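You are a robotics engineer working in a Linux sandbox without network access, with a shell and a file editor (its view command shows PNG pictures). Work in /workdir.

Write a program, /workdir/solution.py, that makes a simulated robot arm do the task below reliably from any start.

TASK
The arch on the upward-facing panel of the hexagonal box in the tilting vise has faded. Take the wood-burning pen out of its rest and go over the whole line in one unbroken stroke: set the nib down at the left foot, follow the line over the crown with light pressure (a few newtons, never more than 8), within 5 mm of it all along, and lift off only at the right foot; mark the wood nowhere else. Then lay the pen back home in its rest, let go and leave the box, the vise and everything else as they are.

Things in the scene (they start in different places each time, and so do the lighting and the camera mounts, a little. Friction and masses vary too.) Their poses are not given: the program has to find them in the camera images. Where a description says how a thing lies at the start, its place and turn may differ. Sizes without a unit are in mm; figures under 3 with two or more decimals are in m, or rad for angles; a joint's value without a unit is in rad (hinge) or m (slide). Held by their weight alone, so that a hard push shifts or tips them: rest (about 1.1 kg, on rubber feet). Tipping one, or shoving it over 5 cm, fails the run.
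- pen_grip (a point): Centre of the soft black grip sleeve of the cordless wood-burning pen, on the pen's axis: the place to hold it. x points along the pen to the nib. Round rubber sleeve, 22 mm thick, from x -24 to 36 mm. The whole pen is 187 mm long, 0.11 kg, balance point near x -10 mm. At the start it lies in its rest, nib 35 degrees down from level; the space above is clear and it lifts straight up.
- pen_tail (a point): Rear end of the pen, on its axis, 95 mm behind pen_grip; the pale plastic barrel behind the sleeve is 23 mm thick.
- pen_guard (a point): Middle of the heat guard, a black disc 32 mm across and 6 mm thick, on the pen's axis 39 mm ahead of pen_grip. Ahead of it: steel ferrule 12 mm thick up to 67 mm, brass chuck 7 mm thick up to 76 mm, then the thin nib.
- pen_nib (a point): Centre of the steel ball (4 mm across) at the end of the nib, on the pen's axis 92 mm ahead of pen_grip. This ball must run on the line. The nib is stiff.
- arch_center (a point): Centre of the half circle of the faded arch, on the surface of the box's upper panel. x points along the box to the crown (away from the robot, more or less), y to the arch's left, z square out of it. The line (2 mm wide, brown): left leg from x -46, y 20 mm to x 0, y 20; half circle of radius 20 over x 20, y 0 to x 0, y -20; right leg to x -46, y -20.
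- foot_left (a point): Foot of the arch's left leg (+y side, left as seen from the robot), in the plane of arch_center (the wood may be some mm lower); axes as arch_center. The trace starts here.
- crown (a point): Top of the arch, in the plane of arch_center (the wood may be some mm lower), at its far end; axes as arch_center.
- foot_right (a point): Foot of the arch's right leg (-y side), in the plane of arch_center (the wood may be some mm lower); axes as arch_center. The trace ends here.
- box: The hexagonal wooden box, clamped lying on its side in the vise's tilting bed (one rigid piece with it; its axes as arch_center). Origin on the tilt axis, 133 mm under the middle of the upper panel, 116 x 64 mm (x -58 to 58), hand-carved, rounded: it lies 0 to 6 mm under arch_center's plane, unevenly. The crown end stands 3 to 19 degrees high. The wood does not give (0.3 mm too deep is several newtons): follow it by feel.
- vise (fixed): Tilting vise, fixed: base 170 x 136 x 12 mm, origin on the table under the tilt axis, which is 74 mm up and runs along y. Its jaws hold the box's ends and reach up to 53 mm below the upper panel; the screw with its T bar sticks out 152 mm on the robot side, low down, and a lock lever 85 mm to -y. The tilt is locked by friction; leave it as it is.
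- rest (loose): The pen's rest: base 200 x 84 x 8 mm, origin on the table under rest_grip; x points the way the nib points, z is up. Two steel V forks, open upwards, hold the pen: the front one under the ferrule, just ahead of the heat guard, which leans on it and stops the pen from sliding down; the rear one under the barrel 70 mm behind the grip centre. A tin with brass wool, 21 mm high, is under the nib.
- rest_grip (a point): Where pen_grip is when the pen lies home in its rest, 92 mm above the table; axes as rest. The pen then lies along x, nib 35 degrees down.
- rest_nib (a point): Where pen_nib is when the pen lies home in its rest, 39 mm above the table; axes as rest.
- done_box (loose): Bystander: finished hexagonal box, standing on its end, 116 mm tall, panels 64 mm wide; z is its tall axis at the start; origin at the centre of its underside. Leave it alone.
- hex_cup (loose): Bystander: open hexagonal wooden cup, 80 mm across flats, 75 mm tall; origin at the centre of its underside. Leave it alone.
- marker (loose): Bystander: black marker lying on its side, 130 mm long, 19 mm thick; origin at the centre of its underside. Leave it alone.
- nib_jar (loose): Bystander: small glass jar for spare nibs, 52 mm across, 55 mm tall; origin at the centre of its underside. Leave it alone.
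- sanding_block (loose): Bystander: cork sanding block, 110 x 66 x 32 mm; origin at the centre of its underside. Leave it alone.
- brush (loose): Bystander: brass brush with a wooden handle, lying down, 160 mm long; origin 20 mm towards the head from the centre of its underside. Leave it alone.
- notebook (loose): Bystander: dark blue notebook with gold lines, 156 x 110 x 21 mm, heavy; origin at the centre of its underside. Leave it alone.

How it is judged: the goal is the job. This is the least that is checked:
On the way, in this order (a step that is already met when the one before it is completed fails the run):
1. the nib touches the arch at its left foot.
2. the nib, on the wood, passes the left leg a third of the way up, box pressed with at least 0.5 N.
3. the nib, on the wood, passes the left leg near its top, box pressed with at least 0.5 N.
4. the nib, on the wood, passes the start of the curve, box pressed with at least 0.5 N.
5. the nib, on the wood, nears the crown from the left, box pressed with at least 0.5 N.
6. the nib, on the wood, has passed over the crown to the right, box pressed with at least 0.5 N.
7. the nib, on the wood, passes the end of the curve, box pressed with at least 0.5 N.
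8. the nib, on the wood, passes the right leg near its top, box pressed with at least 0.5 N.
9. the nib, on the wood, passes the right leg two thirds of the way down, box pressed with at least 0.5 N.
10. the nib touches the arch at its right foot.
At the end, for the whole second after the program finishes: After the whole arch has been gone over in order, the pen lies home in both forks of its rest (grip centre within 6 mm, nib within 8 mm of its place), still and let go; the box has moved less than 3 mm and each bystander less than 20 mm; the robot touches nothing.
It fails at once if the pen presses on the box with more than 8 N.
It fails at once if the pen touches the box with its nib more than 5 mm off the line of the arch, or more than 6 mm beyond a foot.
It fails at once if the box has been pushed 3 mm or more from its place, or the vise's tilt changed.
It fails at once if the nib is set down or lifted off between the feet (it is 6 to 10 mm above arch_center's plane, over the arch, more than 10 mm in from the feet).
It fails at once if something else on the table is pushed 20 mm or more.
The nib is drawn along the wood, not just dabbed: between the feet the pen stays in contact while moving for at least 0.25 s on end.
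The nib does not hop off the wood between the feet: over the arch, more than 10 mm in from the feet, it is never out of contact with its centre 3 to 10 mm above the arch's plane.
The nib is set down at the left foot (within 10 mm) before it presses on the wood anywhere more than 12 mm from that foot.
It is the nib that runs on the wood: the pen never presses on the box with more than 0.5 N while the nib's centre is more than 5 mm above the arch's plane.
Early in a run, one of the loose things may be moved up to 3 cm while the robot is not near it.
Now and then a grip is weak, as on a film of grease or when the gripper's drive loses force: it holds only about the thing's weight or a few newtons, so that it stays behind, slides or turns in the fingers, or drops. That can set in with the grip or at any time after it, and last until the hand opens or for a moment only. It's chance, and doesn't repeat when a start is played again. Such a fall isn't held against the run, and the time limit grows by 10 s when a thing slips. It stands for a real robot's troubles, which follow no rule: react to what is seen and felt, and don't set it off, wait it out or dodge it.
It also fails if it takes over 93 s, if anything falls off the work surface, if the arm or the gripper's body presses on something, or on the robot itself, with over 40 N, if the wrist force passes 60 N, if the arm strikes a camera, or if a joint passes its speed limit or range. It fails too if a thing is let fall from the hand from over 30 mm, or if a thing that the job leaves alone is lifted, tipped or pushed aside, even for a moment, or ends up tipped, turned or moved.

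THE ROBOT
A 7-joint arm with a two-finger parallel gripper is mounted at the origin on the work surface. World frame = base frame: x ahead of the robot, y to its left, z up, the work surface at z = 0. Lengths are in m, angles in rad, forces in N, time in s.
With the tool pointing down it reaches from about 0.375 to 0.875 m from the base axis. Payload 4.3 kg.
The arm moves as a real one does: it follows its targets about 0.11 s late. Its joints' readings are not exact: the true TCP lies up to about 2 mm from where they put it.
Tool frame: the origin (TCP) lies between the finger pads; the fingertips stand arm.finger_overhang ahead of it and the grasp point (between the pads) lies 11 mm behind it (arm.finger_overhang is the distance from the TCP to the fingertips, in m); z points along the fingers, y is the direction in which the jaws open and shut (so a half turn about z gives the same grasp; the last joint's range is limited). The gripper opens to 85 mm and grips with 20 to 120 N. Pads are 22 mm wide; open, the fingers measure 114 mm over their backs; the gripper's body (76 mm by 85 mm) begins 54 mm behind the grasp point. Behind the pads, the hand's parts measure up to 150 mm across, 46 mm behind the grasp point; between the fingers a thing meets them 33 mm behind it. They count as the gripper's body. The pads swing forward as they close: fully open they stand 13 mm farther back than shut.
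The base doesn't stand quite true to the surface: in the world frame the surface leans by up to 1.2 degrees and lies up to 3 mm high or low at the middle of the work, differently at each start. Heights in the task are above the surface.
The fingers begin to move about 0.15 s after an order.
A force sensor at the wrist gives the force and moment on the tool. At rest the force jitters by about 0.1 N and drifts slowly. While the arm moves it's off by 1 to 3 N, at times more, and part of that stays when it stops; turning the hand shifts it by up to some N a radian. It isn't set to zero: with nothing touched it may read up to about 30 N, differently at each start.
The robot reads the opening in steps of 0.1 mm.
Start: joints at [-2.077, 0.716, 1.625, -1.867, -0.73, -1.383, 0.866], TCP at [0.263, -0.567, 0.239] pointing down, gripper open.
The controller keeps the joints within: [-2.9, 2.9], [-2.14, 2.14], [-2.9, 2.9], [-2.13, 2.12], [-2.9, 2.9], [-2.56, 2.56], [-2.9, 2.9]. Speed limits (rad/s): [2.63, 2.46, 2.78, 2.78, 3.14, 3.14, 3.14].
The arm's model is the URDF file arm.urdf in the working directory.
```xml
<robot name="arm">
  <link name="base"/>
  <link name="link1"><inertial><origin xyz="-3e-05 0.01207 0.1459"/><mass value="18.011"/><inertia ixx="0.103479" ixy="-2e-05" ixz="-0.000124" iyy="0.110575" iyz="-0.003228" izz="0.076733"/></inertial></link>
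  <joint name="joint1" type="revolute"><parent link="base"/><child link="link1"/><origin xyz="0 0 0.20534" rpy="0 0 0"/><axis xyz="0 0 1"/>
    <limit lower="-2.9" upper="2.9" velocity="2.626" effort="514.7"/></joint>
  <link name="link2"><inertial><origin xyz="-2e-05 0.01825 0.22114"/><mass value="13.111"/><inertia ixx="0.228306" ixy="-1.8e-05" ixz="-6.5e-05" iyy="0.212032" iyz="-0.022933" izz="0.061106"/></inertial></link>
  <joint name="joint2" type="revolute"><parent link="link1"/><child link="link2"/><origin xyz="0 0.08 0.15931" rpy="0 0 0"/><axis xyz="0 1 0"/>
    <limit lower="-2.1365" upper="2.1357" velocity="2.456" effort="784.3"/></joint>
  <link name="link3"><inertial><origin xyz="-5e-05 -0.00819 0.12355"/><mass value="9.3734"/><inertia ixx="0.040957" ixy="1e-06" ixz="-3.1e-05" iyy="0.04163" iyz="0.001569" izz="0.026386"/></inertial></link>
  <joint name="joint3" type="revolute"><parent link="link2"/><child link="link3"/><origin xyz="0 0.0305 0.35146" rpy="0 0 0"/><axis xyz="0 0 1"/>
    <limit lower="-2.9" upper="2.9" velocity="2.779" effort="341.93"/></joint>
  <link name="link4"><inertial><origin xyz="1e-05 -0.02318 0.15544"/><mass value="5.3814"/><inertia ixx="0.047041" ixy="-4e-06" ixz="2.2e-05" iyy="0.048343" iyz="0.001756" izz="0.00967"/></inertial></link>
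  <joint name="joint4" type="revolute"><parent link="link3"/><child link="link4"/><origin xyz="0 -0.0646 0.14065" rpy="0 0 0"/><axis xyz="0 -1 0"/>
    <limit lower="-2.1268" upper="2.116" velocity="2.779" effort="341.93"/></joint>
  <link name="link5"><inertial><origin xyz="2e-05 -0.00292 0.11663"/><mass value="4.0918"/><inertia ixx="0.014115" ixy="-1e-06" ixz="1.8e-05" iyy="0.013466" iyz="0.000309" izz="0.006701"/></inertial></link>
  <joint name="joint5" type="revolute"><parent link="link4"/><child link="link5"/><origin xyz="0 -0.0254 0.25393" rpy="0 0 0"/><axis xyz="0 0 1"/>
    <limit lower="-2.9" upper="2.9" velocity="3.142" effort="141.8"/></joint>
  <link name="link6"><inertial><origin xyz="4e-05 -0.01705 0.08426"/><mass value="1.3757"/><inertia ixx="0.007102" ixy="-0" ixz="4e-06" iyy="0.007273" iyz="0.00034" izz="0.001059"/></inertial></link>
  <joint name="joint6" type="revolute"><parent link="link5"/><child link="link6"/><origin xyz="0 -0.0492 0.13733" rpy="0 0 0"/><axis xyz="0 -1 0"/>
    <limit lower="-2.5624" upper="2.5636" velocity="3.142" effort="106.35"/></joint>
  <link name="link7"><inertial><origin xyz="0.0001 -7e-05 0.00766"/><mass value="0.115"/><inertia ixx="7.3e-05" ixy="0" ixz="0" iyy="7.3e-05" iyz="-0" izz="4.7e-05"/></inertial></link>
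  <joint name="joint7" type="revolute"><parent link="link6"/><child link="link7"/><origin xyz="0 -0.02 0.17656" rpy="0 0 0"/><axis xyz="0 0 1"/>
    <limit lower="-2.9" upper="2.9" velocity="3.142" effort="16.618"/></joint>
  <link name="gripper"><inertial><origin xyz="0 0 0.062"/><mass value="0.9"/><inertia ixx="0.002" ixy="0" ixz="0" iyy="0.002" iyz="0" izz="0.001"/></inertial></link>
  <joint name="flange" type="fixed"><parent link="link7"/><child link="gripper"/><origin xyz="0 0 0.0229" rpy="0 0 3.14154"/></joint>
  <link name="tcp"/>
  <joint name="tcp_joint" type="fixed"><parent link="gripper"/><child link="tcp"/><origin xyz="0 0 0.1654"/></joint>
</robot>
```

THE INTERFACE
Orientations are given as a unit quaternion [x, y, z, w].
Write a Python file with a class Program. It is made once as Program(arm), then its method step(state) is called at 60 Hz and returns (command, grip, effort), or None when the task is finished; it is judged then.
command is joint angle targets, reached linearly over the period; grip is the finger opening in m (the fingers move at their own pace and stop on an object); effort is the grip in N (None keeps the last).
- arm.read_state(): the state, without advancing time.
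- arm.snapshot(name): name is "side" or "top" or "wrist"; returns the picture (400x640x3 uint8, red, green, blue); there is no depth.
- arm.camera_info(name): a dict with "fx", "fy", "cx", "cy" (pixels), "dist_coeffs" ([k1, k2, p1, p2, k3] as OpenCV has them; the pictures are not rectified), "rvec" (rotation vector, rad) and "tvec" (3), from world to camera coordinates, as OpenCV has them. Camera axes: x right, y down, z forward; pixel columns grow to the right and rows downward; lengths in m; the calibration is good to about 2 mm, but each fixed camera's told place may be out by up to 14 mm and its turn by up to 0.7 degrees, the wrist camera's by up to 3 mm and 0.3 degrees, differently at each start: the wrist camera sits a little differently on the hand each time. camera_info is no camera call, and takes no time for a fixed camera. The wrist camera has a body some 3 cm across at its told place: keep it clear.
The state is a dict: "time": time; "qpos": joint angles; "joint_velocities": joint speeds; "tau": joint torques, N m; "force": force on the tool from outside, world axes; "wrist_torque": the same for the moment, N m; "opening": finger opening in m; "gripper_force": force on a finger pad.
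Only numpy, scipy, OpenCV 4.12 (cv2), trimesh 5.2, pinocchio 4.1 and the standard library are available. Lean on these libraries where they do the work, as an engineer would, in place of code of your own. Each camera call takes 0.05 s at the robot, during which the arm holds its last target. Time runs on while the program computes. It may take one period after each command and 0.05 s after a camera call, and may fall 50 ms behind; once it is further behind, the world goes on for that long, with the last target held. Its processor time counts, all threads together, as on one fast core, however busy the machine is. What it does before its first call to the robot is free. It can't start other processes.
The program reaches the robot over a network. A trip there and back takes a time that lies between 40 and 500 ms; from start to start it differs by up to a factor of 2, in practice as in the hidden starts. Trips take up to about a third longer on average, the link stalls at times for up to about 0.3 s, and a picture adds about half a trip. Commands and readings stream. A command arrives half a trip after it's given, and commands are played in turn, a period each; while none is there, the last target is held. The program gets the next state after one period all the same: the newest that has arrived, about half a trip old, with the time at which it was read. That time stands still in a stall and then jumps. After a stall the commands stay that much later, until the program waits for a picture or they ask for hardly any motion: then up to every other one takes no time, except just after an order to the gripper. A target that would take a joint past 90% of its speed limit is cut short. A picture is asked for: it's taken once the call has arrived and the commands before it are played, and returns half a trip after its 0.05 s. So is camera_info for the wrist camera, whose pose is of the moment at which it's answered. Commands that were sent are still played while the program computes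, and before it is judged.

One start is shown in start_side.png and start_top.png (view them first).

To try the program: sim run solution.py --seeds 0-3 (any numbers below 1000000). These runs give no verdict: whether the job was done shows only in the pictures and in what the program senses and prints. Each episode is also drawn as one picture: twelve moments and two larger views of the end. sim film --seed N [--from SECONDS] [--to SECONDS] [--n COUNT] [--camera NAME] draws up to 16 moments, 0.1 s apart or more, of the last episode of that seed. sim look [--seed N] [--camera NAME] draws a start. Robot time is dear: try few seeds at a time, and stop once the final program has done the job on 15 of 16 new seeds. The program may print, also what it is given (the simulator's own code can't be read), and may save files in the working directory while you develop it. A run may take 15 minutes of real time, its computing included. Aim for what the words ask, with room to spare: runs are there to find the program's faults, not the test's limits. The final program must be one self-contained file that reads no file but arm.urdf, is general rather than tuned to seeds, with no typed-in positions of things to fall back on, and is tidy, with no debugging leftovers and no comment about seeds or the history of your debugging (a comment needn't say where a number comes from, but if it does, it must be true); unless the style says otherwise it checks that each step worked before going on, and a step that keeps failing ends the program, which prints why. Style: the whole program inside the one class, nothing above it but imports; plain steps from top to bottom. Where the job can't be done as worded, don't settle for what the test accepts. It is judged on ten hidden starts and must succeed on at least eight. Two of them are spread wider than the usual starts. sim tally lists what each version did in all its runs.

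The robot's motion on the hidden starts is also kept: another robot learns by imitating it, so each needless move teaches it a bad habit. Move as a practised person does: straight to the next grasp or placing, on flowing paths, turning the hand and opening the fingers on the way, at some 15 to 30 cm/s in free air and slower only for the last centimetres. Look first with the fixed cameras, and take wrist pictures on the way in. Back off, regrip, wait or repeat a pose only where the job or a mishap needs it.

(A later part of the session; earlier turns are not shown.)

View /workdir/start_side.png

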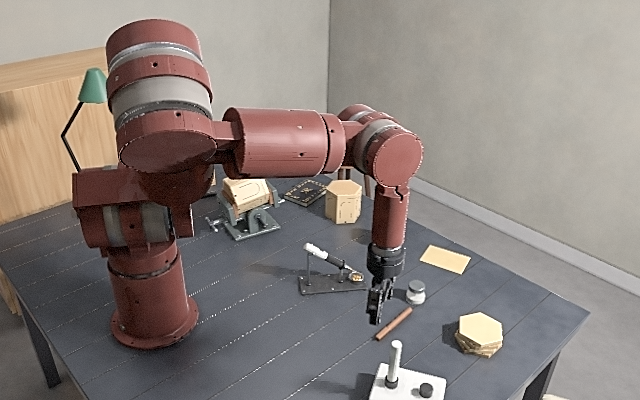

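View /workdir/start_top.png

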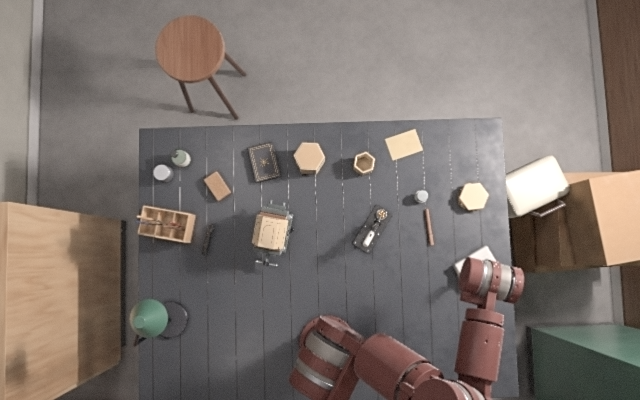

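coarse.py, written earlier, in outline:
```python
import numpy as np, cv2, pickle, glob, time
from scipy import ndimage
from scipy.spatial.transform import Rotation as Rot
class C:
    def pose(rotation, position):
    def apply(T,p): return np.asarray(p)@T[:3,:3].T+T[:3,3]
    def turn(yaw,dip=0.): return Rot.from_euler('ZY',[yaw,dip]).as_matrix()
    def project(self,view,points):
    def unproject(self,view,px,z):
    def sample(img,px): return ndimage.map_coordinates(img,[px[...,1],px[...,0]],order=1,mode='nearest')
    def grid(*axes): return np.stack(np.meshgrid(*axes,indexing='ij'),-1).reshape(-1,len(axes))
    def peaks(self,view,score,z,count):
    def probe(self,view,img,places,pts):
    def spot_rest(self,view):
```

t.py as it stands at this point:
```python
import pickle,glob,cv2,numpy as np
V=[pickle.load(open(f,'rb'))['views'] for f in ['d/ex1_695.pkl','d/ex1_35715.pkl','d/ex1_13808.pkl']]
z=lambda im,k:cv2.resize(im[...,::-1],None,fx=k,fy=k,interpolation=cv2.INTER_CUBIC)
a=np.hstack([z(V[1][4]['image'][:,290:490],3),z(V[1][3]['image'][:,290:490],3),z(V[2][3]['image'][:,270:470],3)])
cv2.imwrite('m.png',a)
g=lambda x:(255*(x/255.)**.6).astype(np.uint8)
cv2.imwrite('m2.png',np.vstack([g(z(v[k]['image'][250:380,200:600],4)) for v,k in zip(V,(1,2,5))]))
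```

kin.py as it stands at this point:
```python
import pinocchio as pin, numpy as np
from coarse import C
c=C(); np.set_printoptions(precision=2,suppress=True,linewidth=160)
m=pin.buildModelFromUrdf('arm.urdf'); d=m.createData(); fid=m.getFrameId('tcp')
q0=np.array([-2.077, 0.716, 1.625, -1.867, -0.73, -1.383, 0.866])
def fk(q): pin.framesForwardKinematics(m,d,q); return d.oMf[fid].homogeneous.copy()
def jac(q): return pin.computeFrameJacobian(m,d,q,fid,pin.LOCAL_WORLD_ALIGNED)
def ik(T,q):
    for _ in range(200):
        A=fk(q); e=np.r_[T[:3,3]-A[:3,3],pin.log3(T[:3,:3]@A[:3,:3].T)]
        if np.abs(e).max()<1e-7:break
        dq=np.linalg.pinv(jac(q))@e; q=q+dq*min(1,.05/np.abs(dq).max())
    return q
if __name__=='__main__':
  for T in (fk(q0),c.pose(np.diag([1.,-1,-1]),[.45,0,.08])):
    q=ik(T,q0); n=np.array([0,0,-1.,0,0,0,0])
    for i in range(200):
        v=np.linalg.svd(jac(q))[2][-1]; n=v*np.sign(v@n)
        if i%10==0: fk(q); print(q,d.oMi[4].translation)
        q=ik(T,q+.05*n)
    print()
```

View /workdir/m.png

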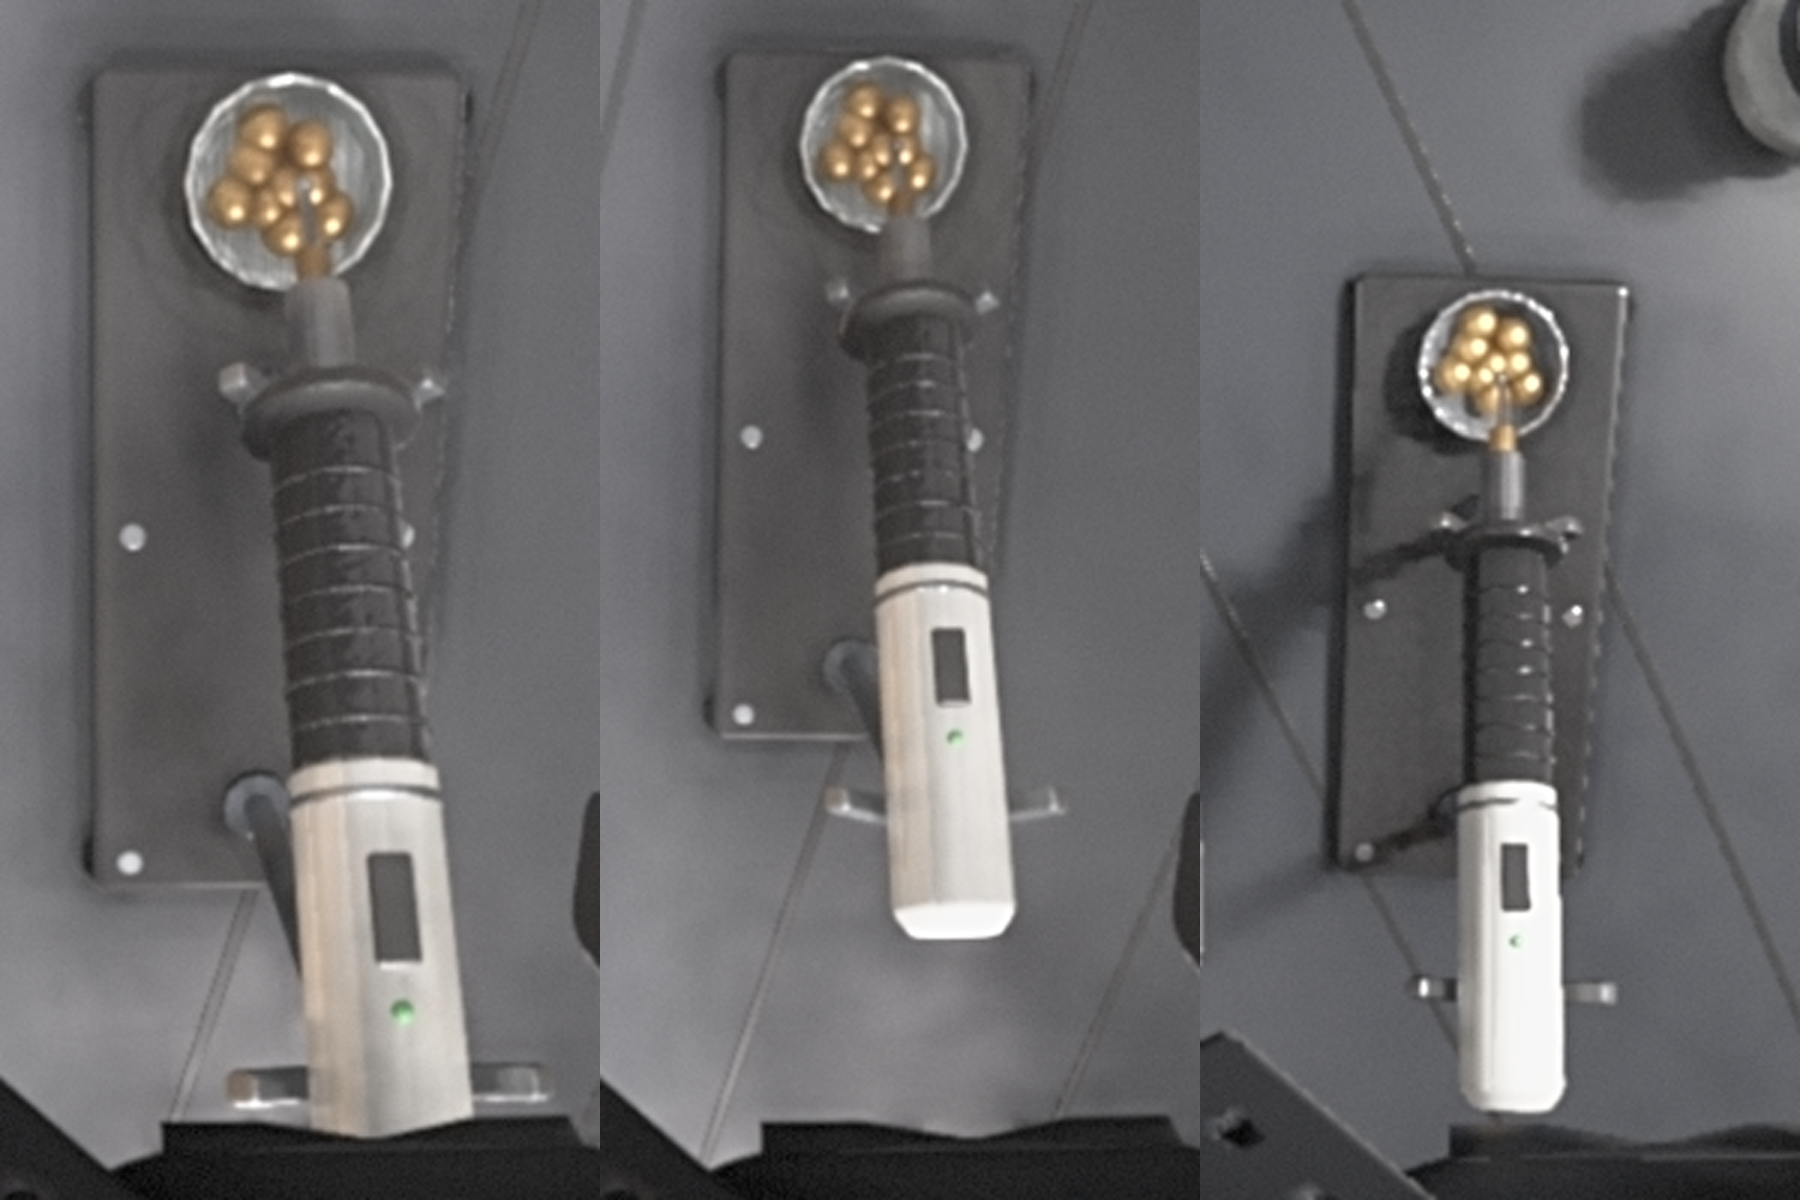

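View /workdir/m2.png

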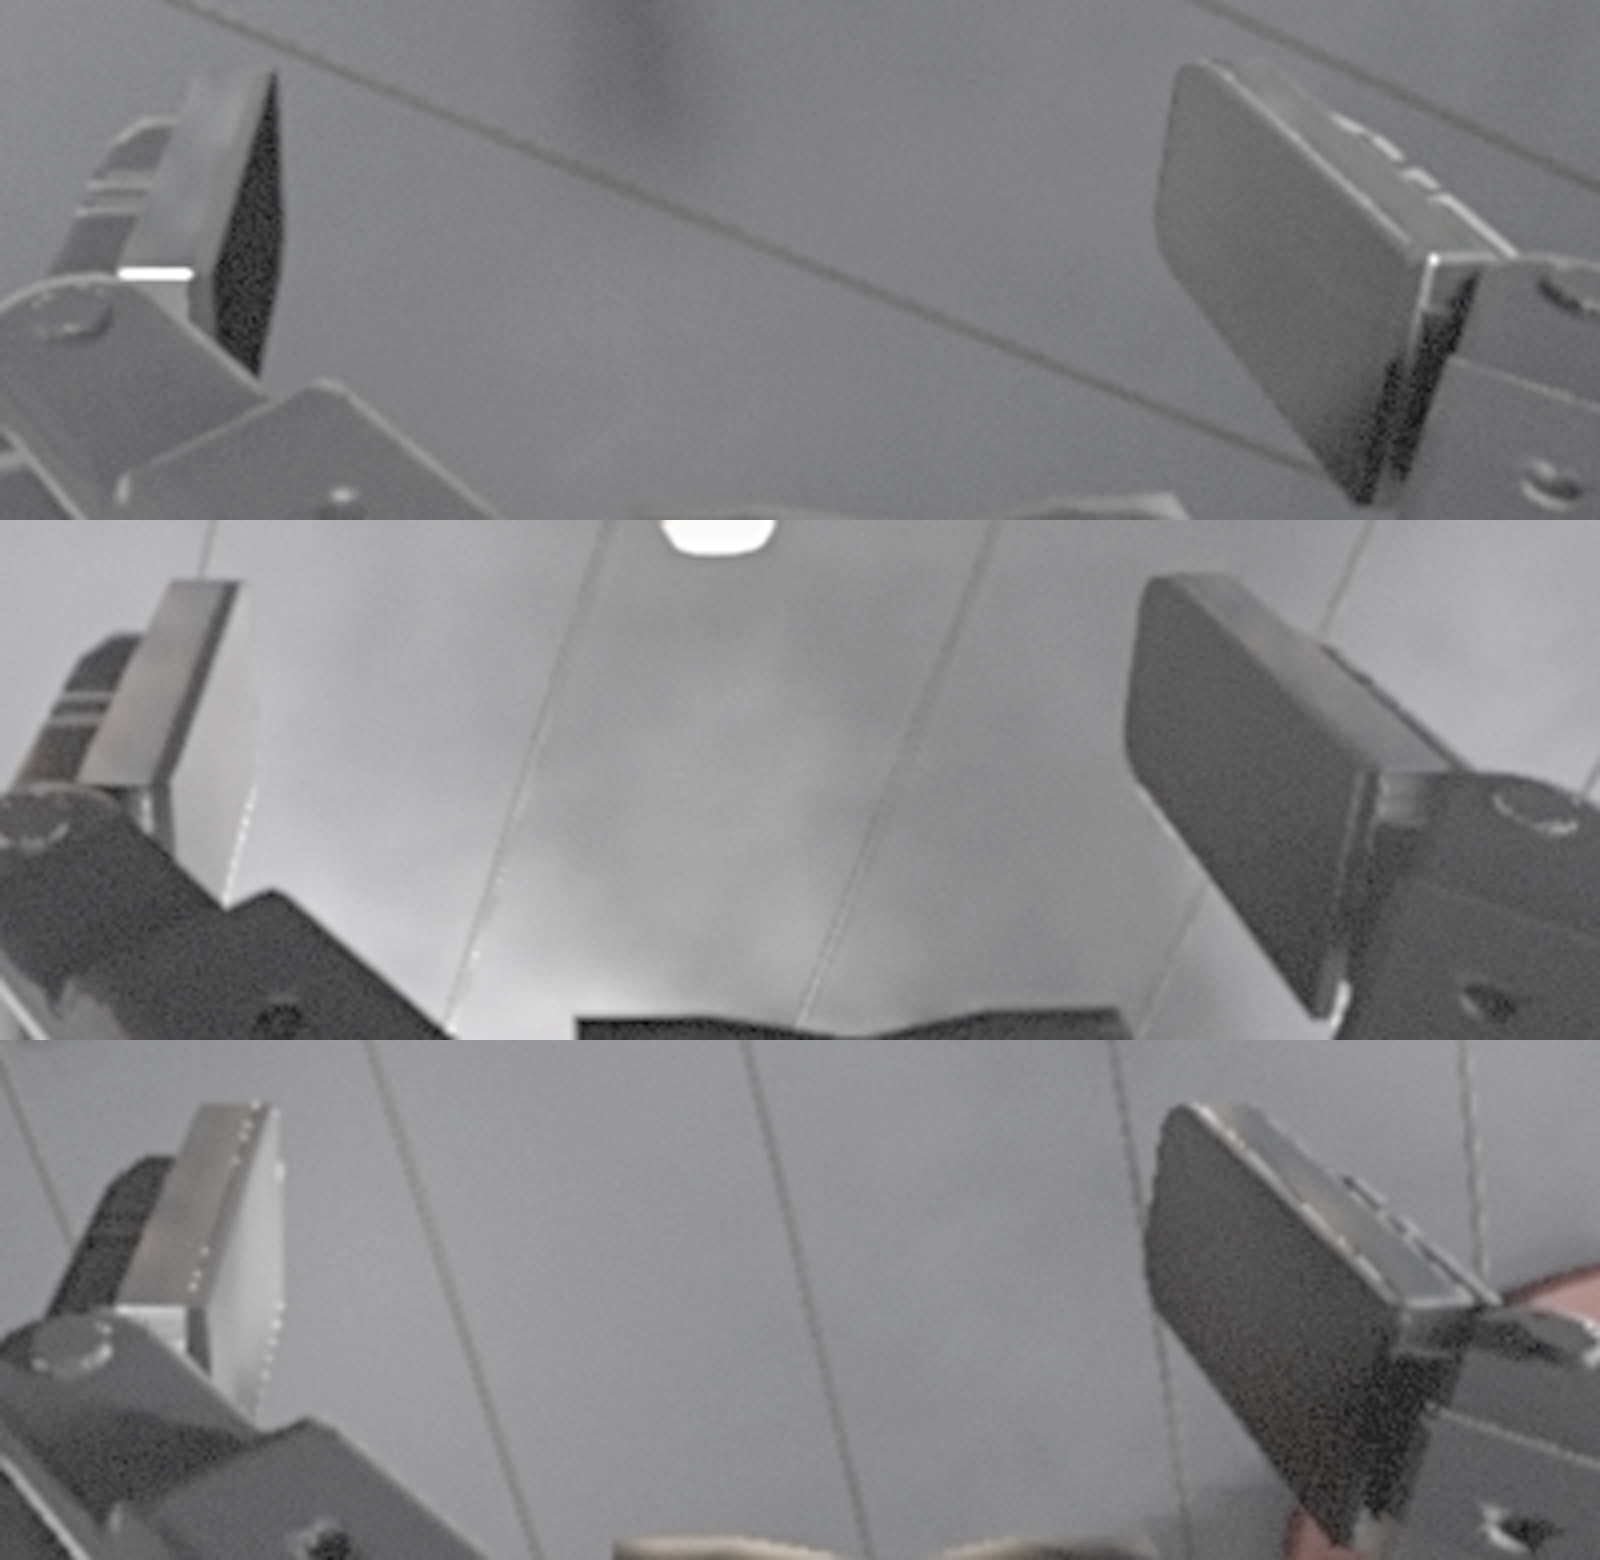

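```bash
cd /workdir; cat > fine.py <<'E'
from coarse import *
class F(C):
    def nudge(self,x): return self.pose(Rot.from_rotvec(x[3:6]).as_matrix(),x[:3])
    def fit(self,views,outline,sigma,reaches):
        sigma=np.asarray(sigma,float); x=np.zeros(len(sigma))
        def pieces(x,view):
            lines=outline(x*sigma,view)
            a=self.project(view,np.vstack([l[:-1] for l,_ in lines])); b=self.project(view,np.vstack([l[1:] for l,_ in lines]))
            return (a+b)/2,b-a,np.concatenate([[k]*(len(l)-1) for l,k in lines])
        for reach in reaches:
            J,r,w=[],[],[]; self.dbg=[]
            for view in views:
                mid,along,kind=pieces(x,view)
                n=along[:,::-1]*[1,-1]/np.linalg.norm(along,axis=1,keepdims=True)
                s=np.arange(-reach-3,reach+3.1,.25)
                prof=np.mean([self.sample(view['shade'],(mid+k*along)[:,None]+s[:,None]*n[:,None]) for k in (-.33,0,.33)],0)
                c=prof[:,12:-12]; k=kind[:,None]
                resp=np.where(k==0,np.abs(prof[:,16:-8]-prof[:,8:-16]),k*(c-(prof[:,24:]+prof[:,:-24])/2)-.25*np.abs(prof[:,24:]-prof[:,:-24]))
                s=s[12:-12]; best=(resp*np.exp(-.3*(s/reach)**2)).argmax(1)
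                ok=((mid>3)&(mid<[636,365])).all(1)
                w.append(np.clip(resp[np.arange(len(best)),best]/.12-.2,0,1)[ok]); r.append(s[best][ok])
                J.append(np.stack([((pieces(x+d,view)[0]-mid)*n).sum(1)/.01 for d in .01*np.eye(len(x))],1)[ok])
                self.dbg.append((view,mid[ok],(mid+s[best][:,None]*n)[ok],w[-1]))
            J,r,w=np.vstack(J),np.concatenate(r),np.concatenate(w); dx=0*x
            for scale in np.geomspace(reach,max(.5,reach/6),6):
                W=w/(1+((r-J@dx)/scale)**2)**2
                dx=np.linalg.solve(J.T*W@J+np.eye(len(x)),J.T@(W*r)-x)
            x=x+dx
        return x*sigma,np.mean(w*(np.abs(r-J@dx)<1.2))
    def pen_outline(self,T,view,parts):
        eye=self.apply(np.linalg.inv(T),view['pose'][:3,3]); d=np.hypot(eye[1],eye[2]); a=np.arctan2(eye[2],eye[1]); out=[]
        for x0,x1,r in parts:
            h=np.arccos(min(r/d,1))
            if x0==x1: runs=[(np.full(9,x0),a+np.linspace(-.8,.8,9)*h)]
            else:
                n=2+int((x1-x0)/.004); runs=[(np.linspace(x0,x1,n),np.full(n,a+s*h)) for s in (-1,1)]
            out+=[(self.apply(T,np.c_[x,r*np.cos(t),r*np.sin(t)]),0) for x,t in runs]
        return out
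    def show(self,k=3,box=None):
        o=[]
        for v,a,b,w in self.dbg:
            im=cv2.resize(v['image'][...,::-1],None,fx=k,fy=k,interpolation=cv2.INTER_CUBIC)
            for p,q,u in zip(a,b,w):
                cv2.circle(im,((p+.5)*k-.5).round().astype(int),2,(0,0,255),-1); cv2.circle(im,((q+.5)*k-.5).round().astype(int),1,(0,255,0) if u>.5 else (255,0,0),-1)
            if box: x0=int(np.clip(a[:,0].mean()-box/2,0,640-box)); im=im[:,x0*k:(x0+box)*k]
            o.append(im)
        return o
def load(f):
    V=pickle.load(open(f,'rb'))['views']
    for v in V: v['shade']=cv2.GaussianBlur(np.log(v['image'].astype(np.float32).mean(2)+20),(0,0),.7)
    return V
E
cat > t.py <<'E'
from fine import *
np.set_printoptions(precision=4,suppress=True)
c=F(); out=[]; o2=[]
PARTS=[(-.088,-.030,.0115),(-.024,-.024,.0115),(-.02,.03,.011),(.05,.065,.006),(.068,.075,.0035)]
for f,px in [('d/ex1_35715.pkl',((376,172),(379,251))),('d/ex1_13808.pkl',((353,208),(353,282)))]:
    V=load(f); a=c.unproject(V[2],px[0],.115)[0]; b=c.unproject(V[2],px[1],.146)[0]
    yaw=np.arctan2(*(a-b)[1::-1]); R=c.pose(c.turn(yaw),a*[1,1,0])@c.pose(np.eye(3),[.013,0,0])
    H=c.pose(c.turn(0,c.PEN_DIP),[0,0,.092])
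    for vs,re in ((V[2:3],(8,4,2)),(V[2:5],(8,4,2,2))):
        x,s=c.fit(vs,lambda x,v:c.pen_outline(R@c.nudge(x)@H,v,PARTS),[.01,.01,.004,.001,.01,.1],re); R=R@c.nudge(x); print(x,s,R[:3,3],V[0]['rest'][:3,3])
    o2+=c.show(2,150)
    for z in (.008,.021):
      row=[]
      for v in V[2:5]:
        g=c.project(v,c.apply(R,c.grid(np.arange(130,-110,-.25)/1e3,np.arange(50,-50,-.25)/1e3,[z]))).reshape(960,400,2).astype(np.float32)
        r=cv2.remap(v['image'][...,::-1].copy(),g,None,cv2.INTER_CUBIC); r[::40,::4]=(0,0,255); r[::4,::40]=(0,0,255); row.append(r)
      out.append(np.hstack(row[::2]))
cv2.imwrite('m.png',np.vstack([np.hstack(out[:2]),np.hstack(out[2:])])); cv2.imwrite('m2.png',np.hstack(o2))
# pads
for f in ['d/ex1_695.pkl','d/ex1_35715.pkl','d/ex1_13808.pkl']:
    V=load(f); M=np.linalg.inv(V[1]['tool'])@V[1]['pose']
    vs=[dict(v,pose=M) for v in V[1:]]
    L=lambda a,b:np.linspace(a,b,9)
    def pads(x,v):
        o=[]; y=.0427; z=-.005; w=.011+x[3]
        for s in (-1,1):
            o+=[L([-.008,s*y,z],[.008,s*y,z]),L([-w,s*y,z-.004],[-w,s*y,z-.025]),L([w,s*(y+.002),z],[w,s*(y+.006),z])[::2]]
        return [(l-x[:3],0) for l in o]
    for sub in (vs[:1],vs[:2],vs[1:3],vs):
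        print(c.fit(sub,pads,[.002,.002,.002,.001],(10,5,2,2)))
    o2.append(c.show(3)[0][700:1150,600:1800])
cv2.imwrite('m3.png',np.vstack(o2[-3:]))
E
python t.py
```

View /workdir/m.png

View /workdir/m2.png

```text
[ 0.0007 -0.0011  0.0015  0.      0.0008 -0.014 ] 0.8023960615459241 [0.4577 0.2919 0.0015] [0.4317 0.3137 0.    ]
[ 0.0006 -0.      0.0015 -0.      0.0025 -0.0018] 0.7925811698219992 [0.4583 0.292  0.003 ] [0.4317 0.3137 0.    ]
[ 0.002  -0.0017  0.0007 -0.      0.001  -0.0286] 0.9080374880840903 [ 0.4572 -0.2821  0.0007] [ 0.4715 -0.278   0.    ]
[-0.0011  0.0001 -0.0056 -0.     -0.0002  0.0003] 0.8975106972058614 [ 0.4562 -0.2815 -0.0049] [ 0.4715 -0.278   0.    ]
(array([-0.0003, -0.0012,  0.0019,  0.0009]), np.float64(0.8793695012728373))
(array([ 0.0018, -0.0012,  0.002 , -0.0012]), np.float64(0.785376638174057))
(array([ 0.002 , -0.0015,  0.0016, -0.0012]), np.float64(0.8920631515979768))
(array([ 0.0018, -0.0013,  0.0019, -0.0012]), np.float64(0.7205039974053701))
(array([ 0.0016,  0.0014,  0.0014, -0.001 ]), np.float64(0.9658178273836772))
(array([ 0.0013,  0.0016,  0.0014, -0.0011]), np.float64(0.8741871649026871))
(array([ 0.0012,  0.0017,  0.0013, -0.0012]), np.float64(0.7929981176058452))
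(array([ 0.0013,  0.0017,  0.0012, -0.0013]), np.float64(0.8635486486223009))
(array([-0.0003, -0.0008,  0.0013,  0.0016]), np.float64(0.6924147820472717))
(array([ 0.0032, -0.0011,  0.0007, -0.0013]), np.float64(0.7401119108994803))
(array([ 0.0028, -0.0011,  0.0004, -0.0008]), np.float64(0.8643604028224946))
(array([ 0.0028, -0.001 ,  0.0005, -0.0009]), np.float64(0.8380179148250156))
```

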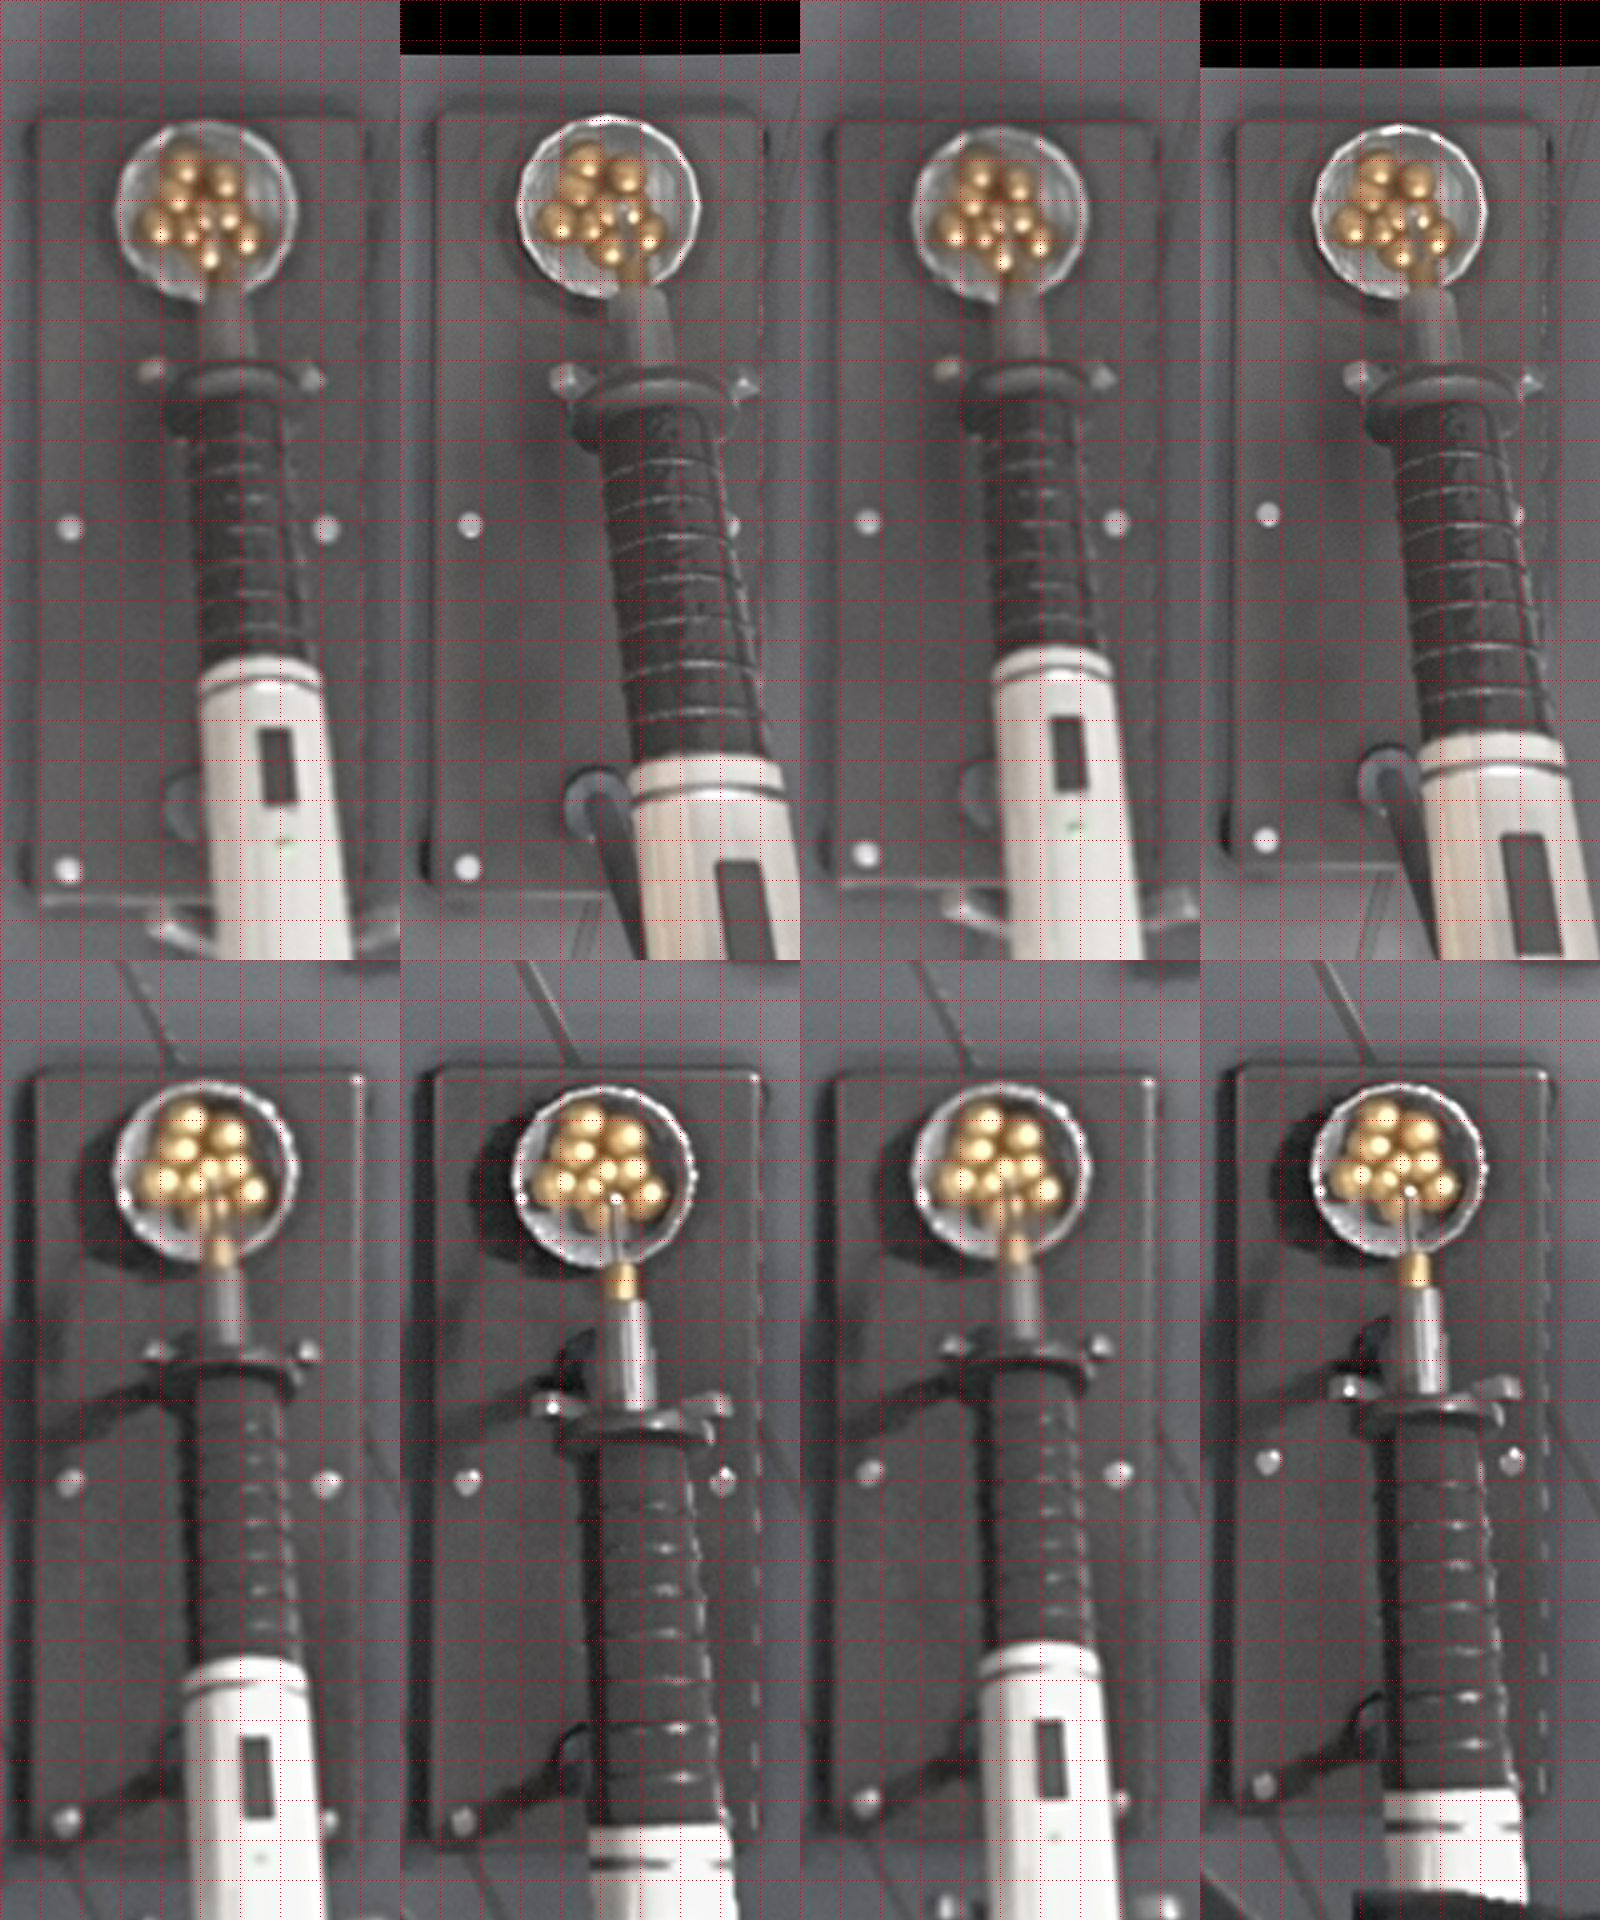

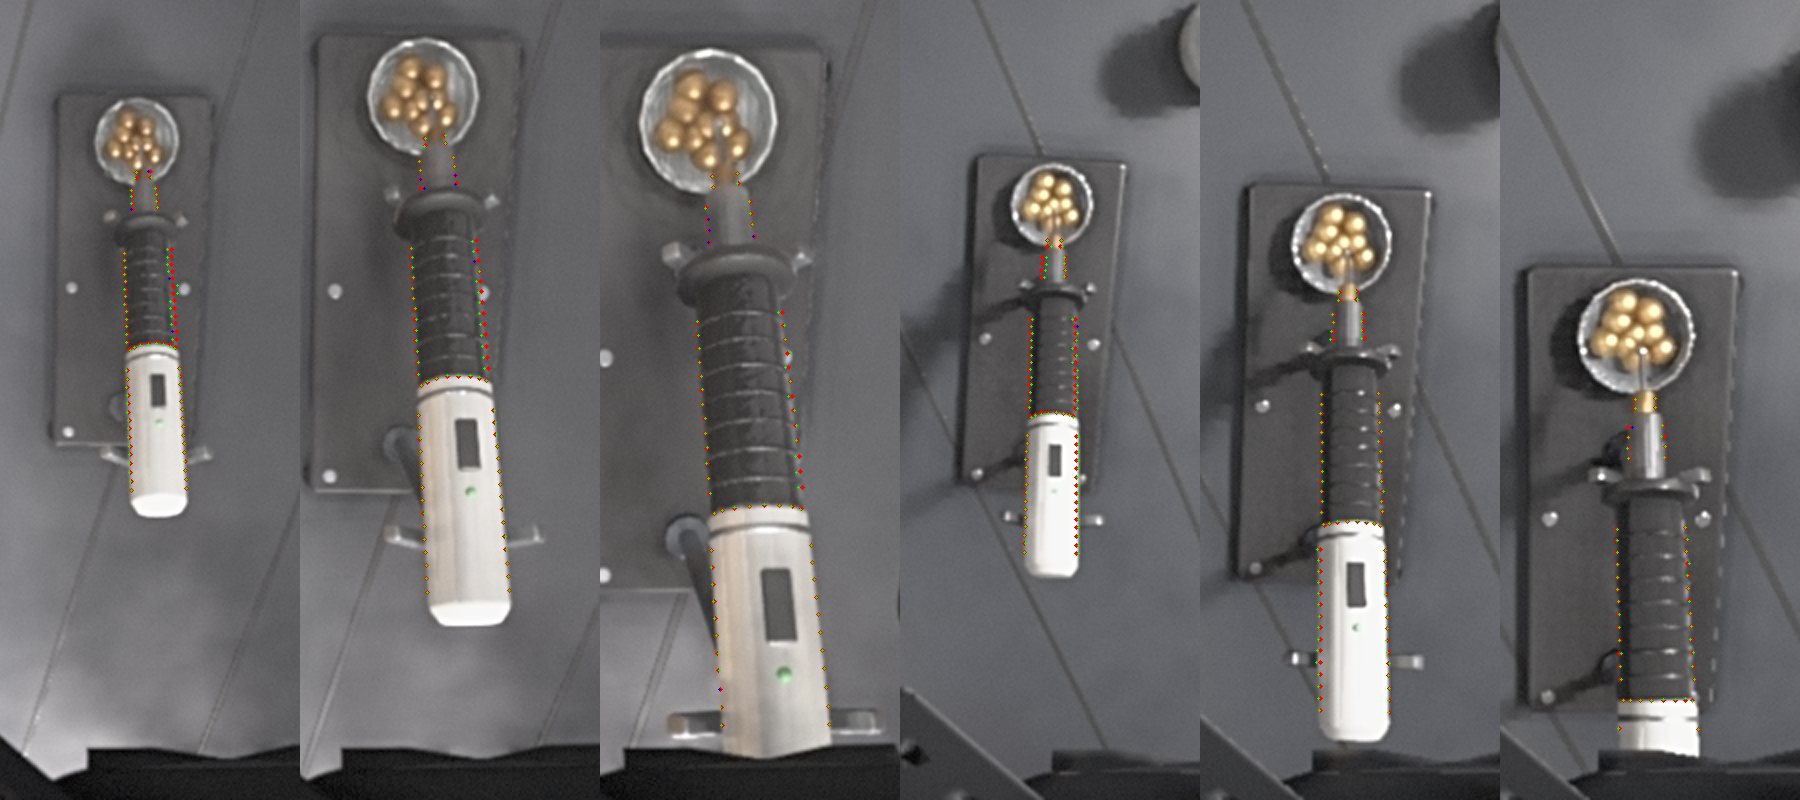

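```bash
cd /workdir; cat > t.py <<'E'
from kin import *
from scipy.optimize import nnls
import itertools
D=np.diag([1.,-1,-1]); rng=np.random.default_rng(0)
def ik3(T,q3):
    q=np.array([np.arctan2(T[1,3],T[0,3])+.3,.7,q3,-1.7,.3,-.9,0]); I=[0,1,3,4,5,6]
    for _ in range(200):
        A=fk(q); e=np.r_[T[:3,3]-A[:3,3],pin.log3(T[:3,:3]@A[:3,:3].T)]
        if np.abs(e).max()<1e-7: return q
        dq=np.linalg.solve(jac(q)[:,I],e); q[I]+=dq*min(1,.1/np.abs(dq).max())
    return q*np.nan
for tilt in (10,20):
  for q3 in (.3,0,-.3,-.6):
    for z,xs,yw in ((.08,(.37,.69),1.1),(.27,(.27,.62),.5)):
        Q=np.array([ik3(c.pose(c.turn(a,np.radians(tilt))@D,[x,y,z]),q3) for x in xs for y in (-.33,0,.38) for a in (-yw,0,yw)])
        print(tilt,q3,z,np.isnan(Q[:,0]).sum(),np.nanmin(Q,0),np.nanmax(Q,0))
def line(s):
    if s<.046: return np.array([s-.046,.02,0])
    a=(s-.046)/.02
    if a<np.pi: return .02*np.array([np.sin(a),np.cos(a),0])
    return np.array([-(a-np.pi)*.02,-.02,0])
nib=np.array([.0966,0,.015])
def sim(q,B,sg,v=.006,vmin=.006,dt=1.):
    R0=fk(q)[:3,:3]; worst=0; qs=q.copy(); vm=0
    for s in np.arange(0,.155,v*dt):
        T=fk(q); J=jac(q); Jp=J[:3]-pin.skew(T[:3,:3]@nib)@J[3:]
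        vel=B@(line(s+v*dt)-line(s))/dt; e=pin.log3(R0@T[:3,:3].T)
        A=np.vstack([Jp*300,J[3:],.25*np.eye(7)]); b=np.r_[vel*300,.1*e,np.zeros(7)]
        qd=sg*(vmin+nnls(A*sg,b-A@(sg*vmin))[0]); q=q+qd*dt; vm=max(vm,np.abs(qd).max())
        if np.linalg.norm(e)>=worst: worst=np.linalg.norm(e); we=B.T@e
    return worst+.25*np.linalg.norm(q-qs),np.degrees(we),q-qs,vm
for q3 in (0,-.3,-.6,-.9):
  for k in range(5):
    rng=np.random.default_rng(k); a=rng.uniform(-.4,.4); p=[rng.uniform(.3,.55),rng.uniform(-.25,.35),.24]
    q=ik3(c.pose(c.turn(a,.3)@D,p),q3); B=c.turn(a,-.2)
    r=min((sim(q,B,np.array(sg)) for sg in itertools.product((-1,1),repeat=7)),key=lambda r:r[0]); print(q3,np.round(p,2),q,'%.2f'%r[0],r[1],r[2],'%.3f'%r[3])
E
python t.py
```

```text
10 0.3 0.08 0 [-0.9   0.44  0.3  -2.36 -0.65 -1.46 -1.14] [ 0.7   1.15  0.3  -0.7   0.06 -0.53  1.9 ]
10 0.3 0.27 0 [-0.98 -0.06  0.3  -2.26 -0.32 -1.67 -0.97] [ 0.76  0.87  0.3  -0.8   0.12 -1.05  1.41]
10 0 0.08 0 [-0.68  0.5   0.   -2.26 -0.36 -1.5  -1.31] [ 0.91  1.22  0.   -0.58  0.29 -0.51  1.64]
10 0 0.27 0 [-0.74  0.01  0.   -2.19 -0.18 -1.69 -1.04] [ 0.99  0.94  0.   -0.69  0.2  -1.04  1.33]
10 -0.3 0.08 0 [-0.49  0.61 -0.3  -2.13  0.04 -1.54 -1.65] [ 1.1   1.31 -0.3  -0.47  0.58 -0.53  1.4 ]
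10 -0.3 0.27 0 [-0.51  0.08 -0.3  -2.12 -0.08 -1.72 -1.14] [ 1.2   1.03 -0.3  -0.59  0.38 -1.03  1.22]
10 -0.6 0.08 0 [-0.34  0.76 -0.6  -2.01  0.42 -1.58 -2.03] [ 1.24  1.39 -0.6  -0.4   0.86 -0.62  1.3 ]
10 -0.6 0.27 0 [-0.32  0.18 -0.6  -2.06  0.06 -1.76 -1.29] [ 1.37  1.12 -0.6  -0.51  0.64 -1.03  1.07]
20 0.3 0.08 2 [-0.92  0.52  0.3  -2.28 -0.95 -1.8  -0.99] [ 0.74  1.33  0.3  -0.36  0.33 -0.57  1.5 ]
20 0.3 0.27 1 [-0.93  0.08  0.3  -2.17 -0.44 -1.96 -0.76] [ 0.73  1.05  0.3  -0.43  0.28 -1.14  1.22]
20 0 0.08 2 [-0.72  0.58  0.   -2.18 -0.73 -1.84 -1.15] [ 0.93  1.42  0.   -0.21  0.57 -0.54  1.37]
20 0 0.27 1 [-0.71  0.14  0.   -2.1  -0.33 -2.   -0.84] [ 0.94  1.13  0.   -0.31  0.36 -1.12  1.13]
20 -0.3 0.08 2 [-0.55  0.68 -0.3  -2.07 -0.33 -1.86 -1.31] [ 1.1   1.49 -0.3  -0.12  0.81 -0.48  1.27]
20 -0.3 0.27 1 [-0.51  0.23 -0.3  -2.02 -0.22 -2.03 -0.96] [ 1.13  1.2  -0.3  -0.22  0.53 -1.09  1.02]
20 -0.6 0.08 2 [-0.45  0.83 -0.6  -1.95  0.22 -1.85 -1.68] [ 1.22  1.54 -0.6  -0.09  1.05 -0.52  1.2 ]
20 -0.6 0.27 0 [-0.38  0.35 -0.6  -1.95 -0.04 -2.17 -1.12] [ 1.28  1.36 -0.6   0.04  0.8  -1.07  0.89]
0 [ 0.37 -0.23  0.24] [-0.33  0.42  0.   -1.79 -0.14 -1.21 -0.37] 0.28 [5.06 6.66 3.88] [-0.23  0.21  0.21  0.16 -0.16  0.16  0.16] 0.014
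0 [ 0.54 -0.16  0.24] [-0.17  0.67  0.   -1.33 -0.05 -1.43 -0.17] 0.25 [-0.07  6.24 -1.15] [ 0.16 -0.16 -0.3   0.17  0.16 -0.29 -0.16] 0.020
0 [0.37 0.24 0.24] [ 0.52  0.43  0.   -1.72  0.2  -1.24  0.62] 0.34 [-4.58  7.1  -9.11] [-0.21  0.22  0.18  0.16 -0.2   0.16 -0.16] 0.015
0 [0.36 0.23 0.24] [ 0.49  0.38  0.   -1.78  0.24 -1.19  0.71] 0.29 [-5.8   5.29 -5.86] [-0.24  0.23  0.19  0.16 -0.16  0.16 -0.16] 0.015
0 [0.43 0.34 0.24] [ 0.69  0.64  0.   -1.37  0.1  -1.42  0.31] 0.25 [-1.58  5.89  1.07] [ 0.16 -0.16 -0.31  0.17  0.16 -0.33 -0.16] 0.022
-0.3 [ 0.37 -0.23  0.24] [-0.12  0.51 -0.3  -1.71  0.   -1.2  -0.51] 0.26 [6.87 4.12 1.17] [-0.22  0.2   0.21  0.17 -0.17  0.16  0.16] 0.013
-0.3 [ 0.54 -0.16  0.24] [-0.02  0.77 -0.3  -1.24  0.13 -1.45 -0.31] 0.27 [-5.86 -4.04  3.94] [ 0.16 -0.17 -0.3  -0.2   0.16 -0.16 -0.16] 0.019
-0.3 [0.37 0.24 0.24] [ 0.72  0.52 -0.3  -1.63  0.34 -1.28  0.49] 0.35 [-1.36  6.4   1.27] [-0.44 -0.25  0.6  -0.32 -0.29  0.2   0.24] 0.037
-0.3 [0.36 0.23 0.24] [ 0.71  0.48 -0.3  -1.7   0.36 -1.23  0.59] 0.34 [-1.5   6.04  1.45] [-0.43 -0.25  0.59 -0.32 -0.27  0.19  0.25] 0.035
-0.3 [0.43 0.34 0.24] [ 0.85  0.74 -0.3  -1.28  0.27 -1.46  0.17] 0.28 [-6.43  2.31 -3.4 ] [ 0.16 -0.16 -0.31  0.16  0.16 -0.34 -0.16] 0.022
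-0.6 [ 0.37 -0.23  0.24] [ 0.06  0.65 -0.6  -1.63  0.19 -1.22 -0.69] 0.26 [-6.47 -3.63  1.27] [-0.16 -0.25 -0.16 -0.16 -0.16 -0.16 -0.31] 0.042
-0.6 [ 0.54 -0.16  0.24] [ 0.1   0.9  -0.6  -1.15  0.35 -1.49 -0.46] 0.31 [9.16 0.4  2.4 ] [-0.16  0.16  0.2  -0.16 -0.2   0.41  0.16] 0.027
-0.6 [0.37 0.24 0.24] [ 0.89  0.65 -0.6  -1.55  0.52 -1.34  0.33] 0.34 [10.43 -2.47 -5.16] [ 0.31 -0.19 -0.16 -0.17 -0.18 -0.16  0.16] 0.024
-0.6 [0.36 0.23 0.24] [ 0.88  0.61 -0.6  -1.62  0.53 -1.3   0.44] 0.34 [-2.77  5.84  0.94] [-0.37 -0.31  0.55 -0.3  -0.32  0.23  0.23] 0.034
-0.6 [0.43 0.34 0.24] [ 0.97  0.86 -0.6  -1.19  0.48 -1.52  0.02] 0.35 [-8.7   4.3  -6.59] [ 0.16 -0.16 -0.31  0.16  0.16 -0.33 -0.16] 0.021
-0.9 [ 0.37 -0.23  0.24] [ 0.17  0.83 -0.9  -1.55  0.44 -1.28 -0.91] 0.29 [-7.34 -1.56  5.5 ] [-0.16 -0.24 -0.16 -0.16 -0.16 -0.16 -0.27] 0.033
-0.9 [ 0.54 -0.16  0.24] [ 0.17  1.05 -0.9  -1.09  0.6  -1.57 -0.62] 0.31 [-0.11 -9.94 -5.47] [ 0.18 -0.16 -0.16 -0.2  -0.17 -0.16 -0.16] 0.012
-0.9 [0.37 0.24 0.24] [ 1.    0.83 -0.9  -1.49  0.73 -1.45  0.16] 0.30 [ 9.12 -3.93  0.62] [ 0.28 -0.17 -0.18 -0.17 -0.16 -0.16  0.16] 0.021
-0.9 [0.36 0.23 0.24] [ 1.    0.79 -0.9  -1.56  0.75 -1.41  0.26] 0.29 [ 8.78 -3.23 -0.61] [ 0.31 -0.17 -0.2  -0.16 -0.16 -0.16  0.16] 0.024
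-0.9 [0.43 0.34 0.24] [ 1.05  1.01 -0.9  -1.13  0.72 -1.61 -0.13] 0.36 [10.61  5.44 -4.82] [-0.16  0.16  0.23  0.24 -0.27  0.16  0.16] 0.025
```

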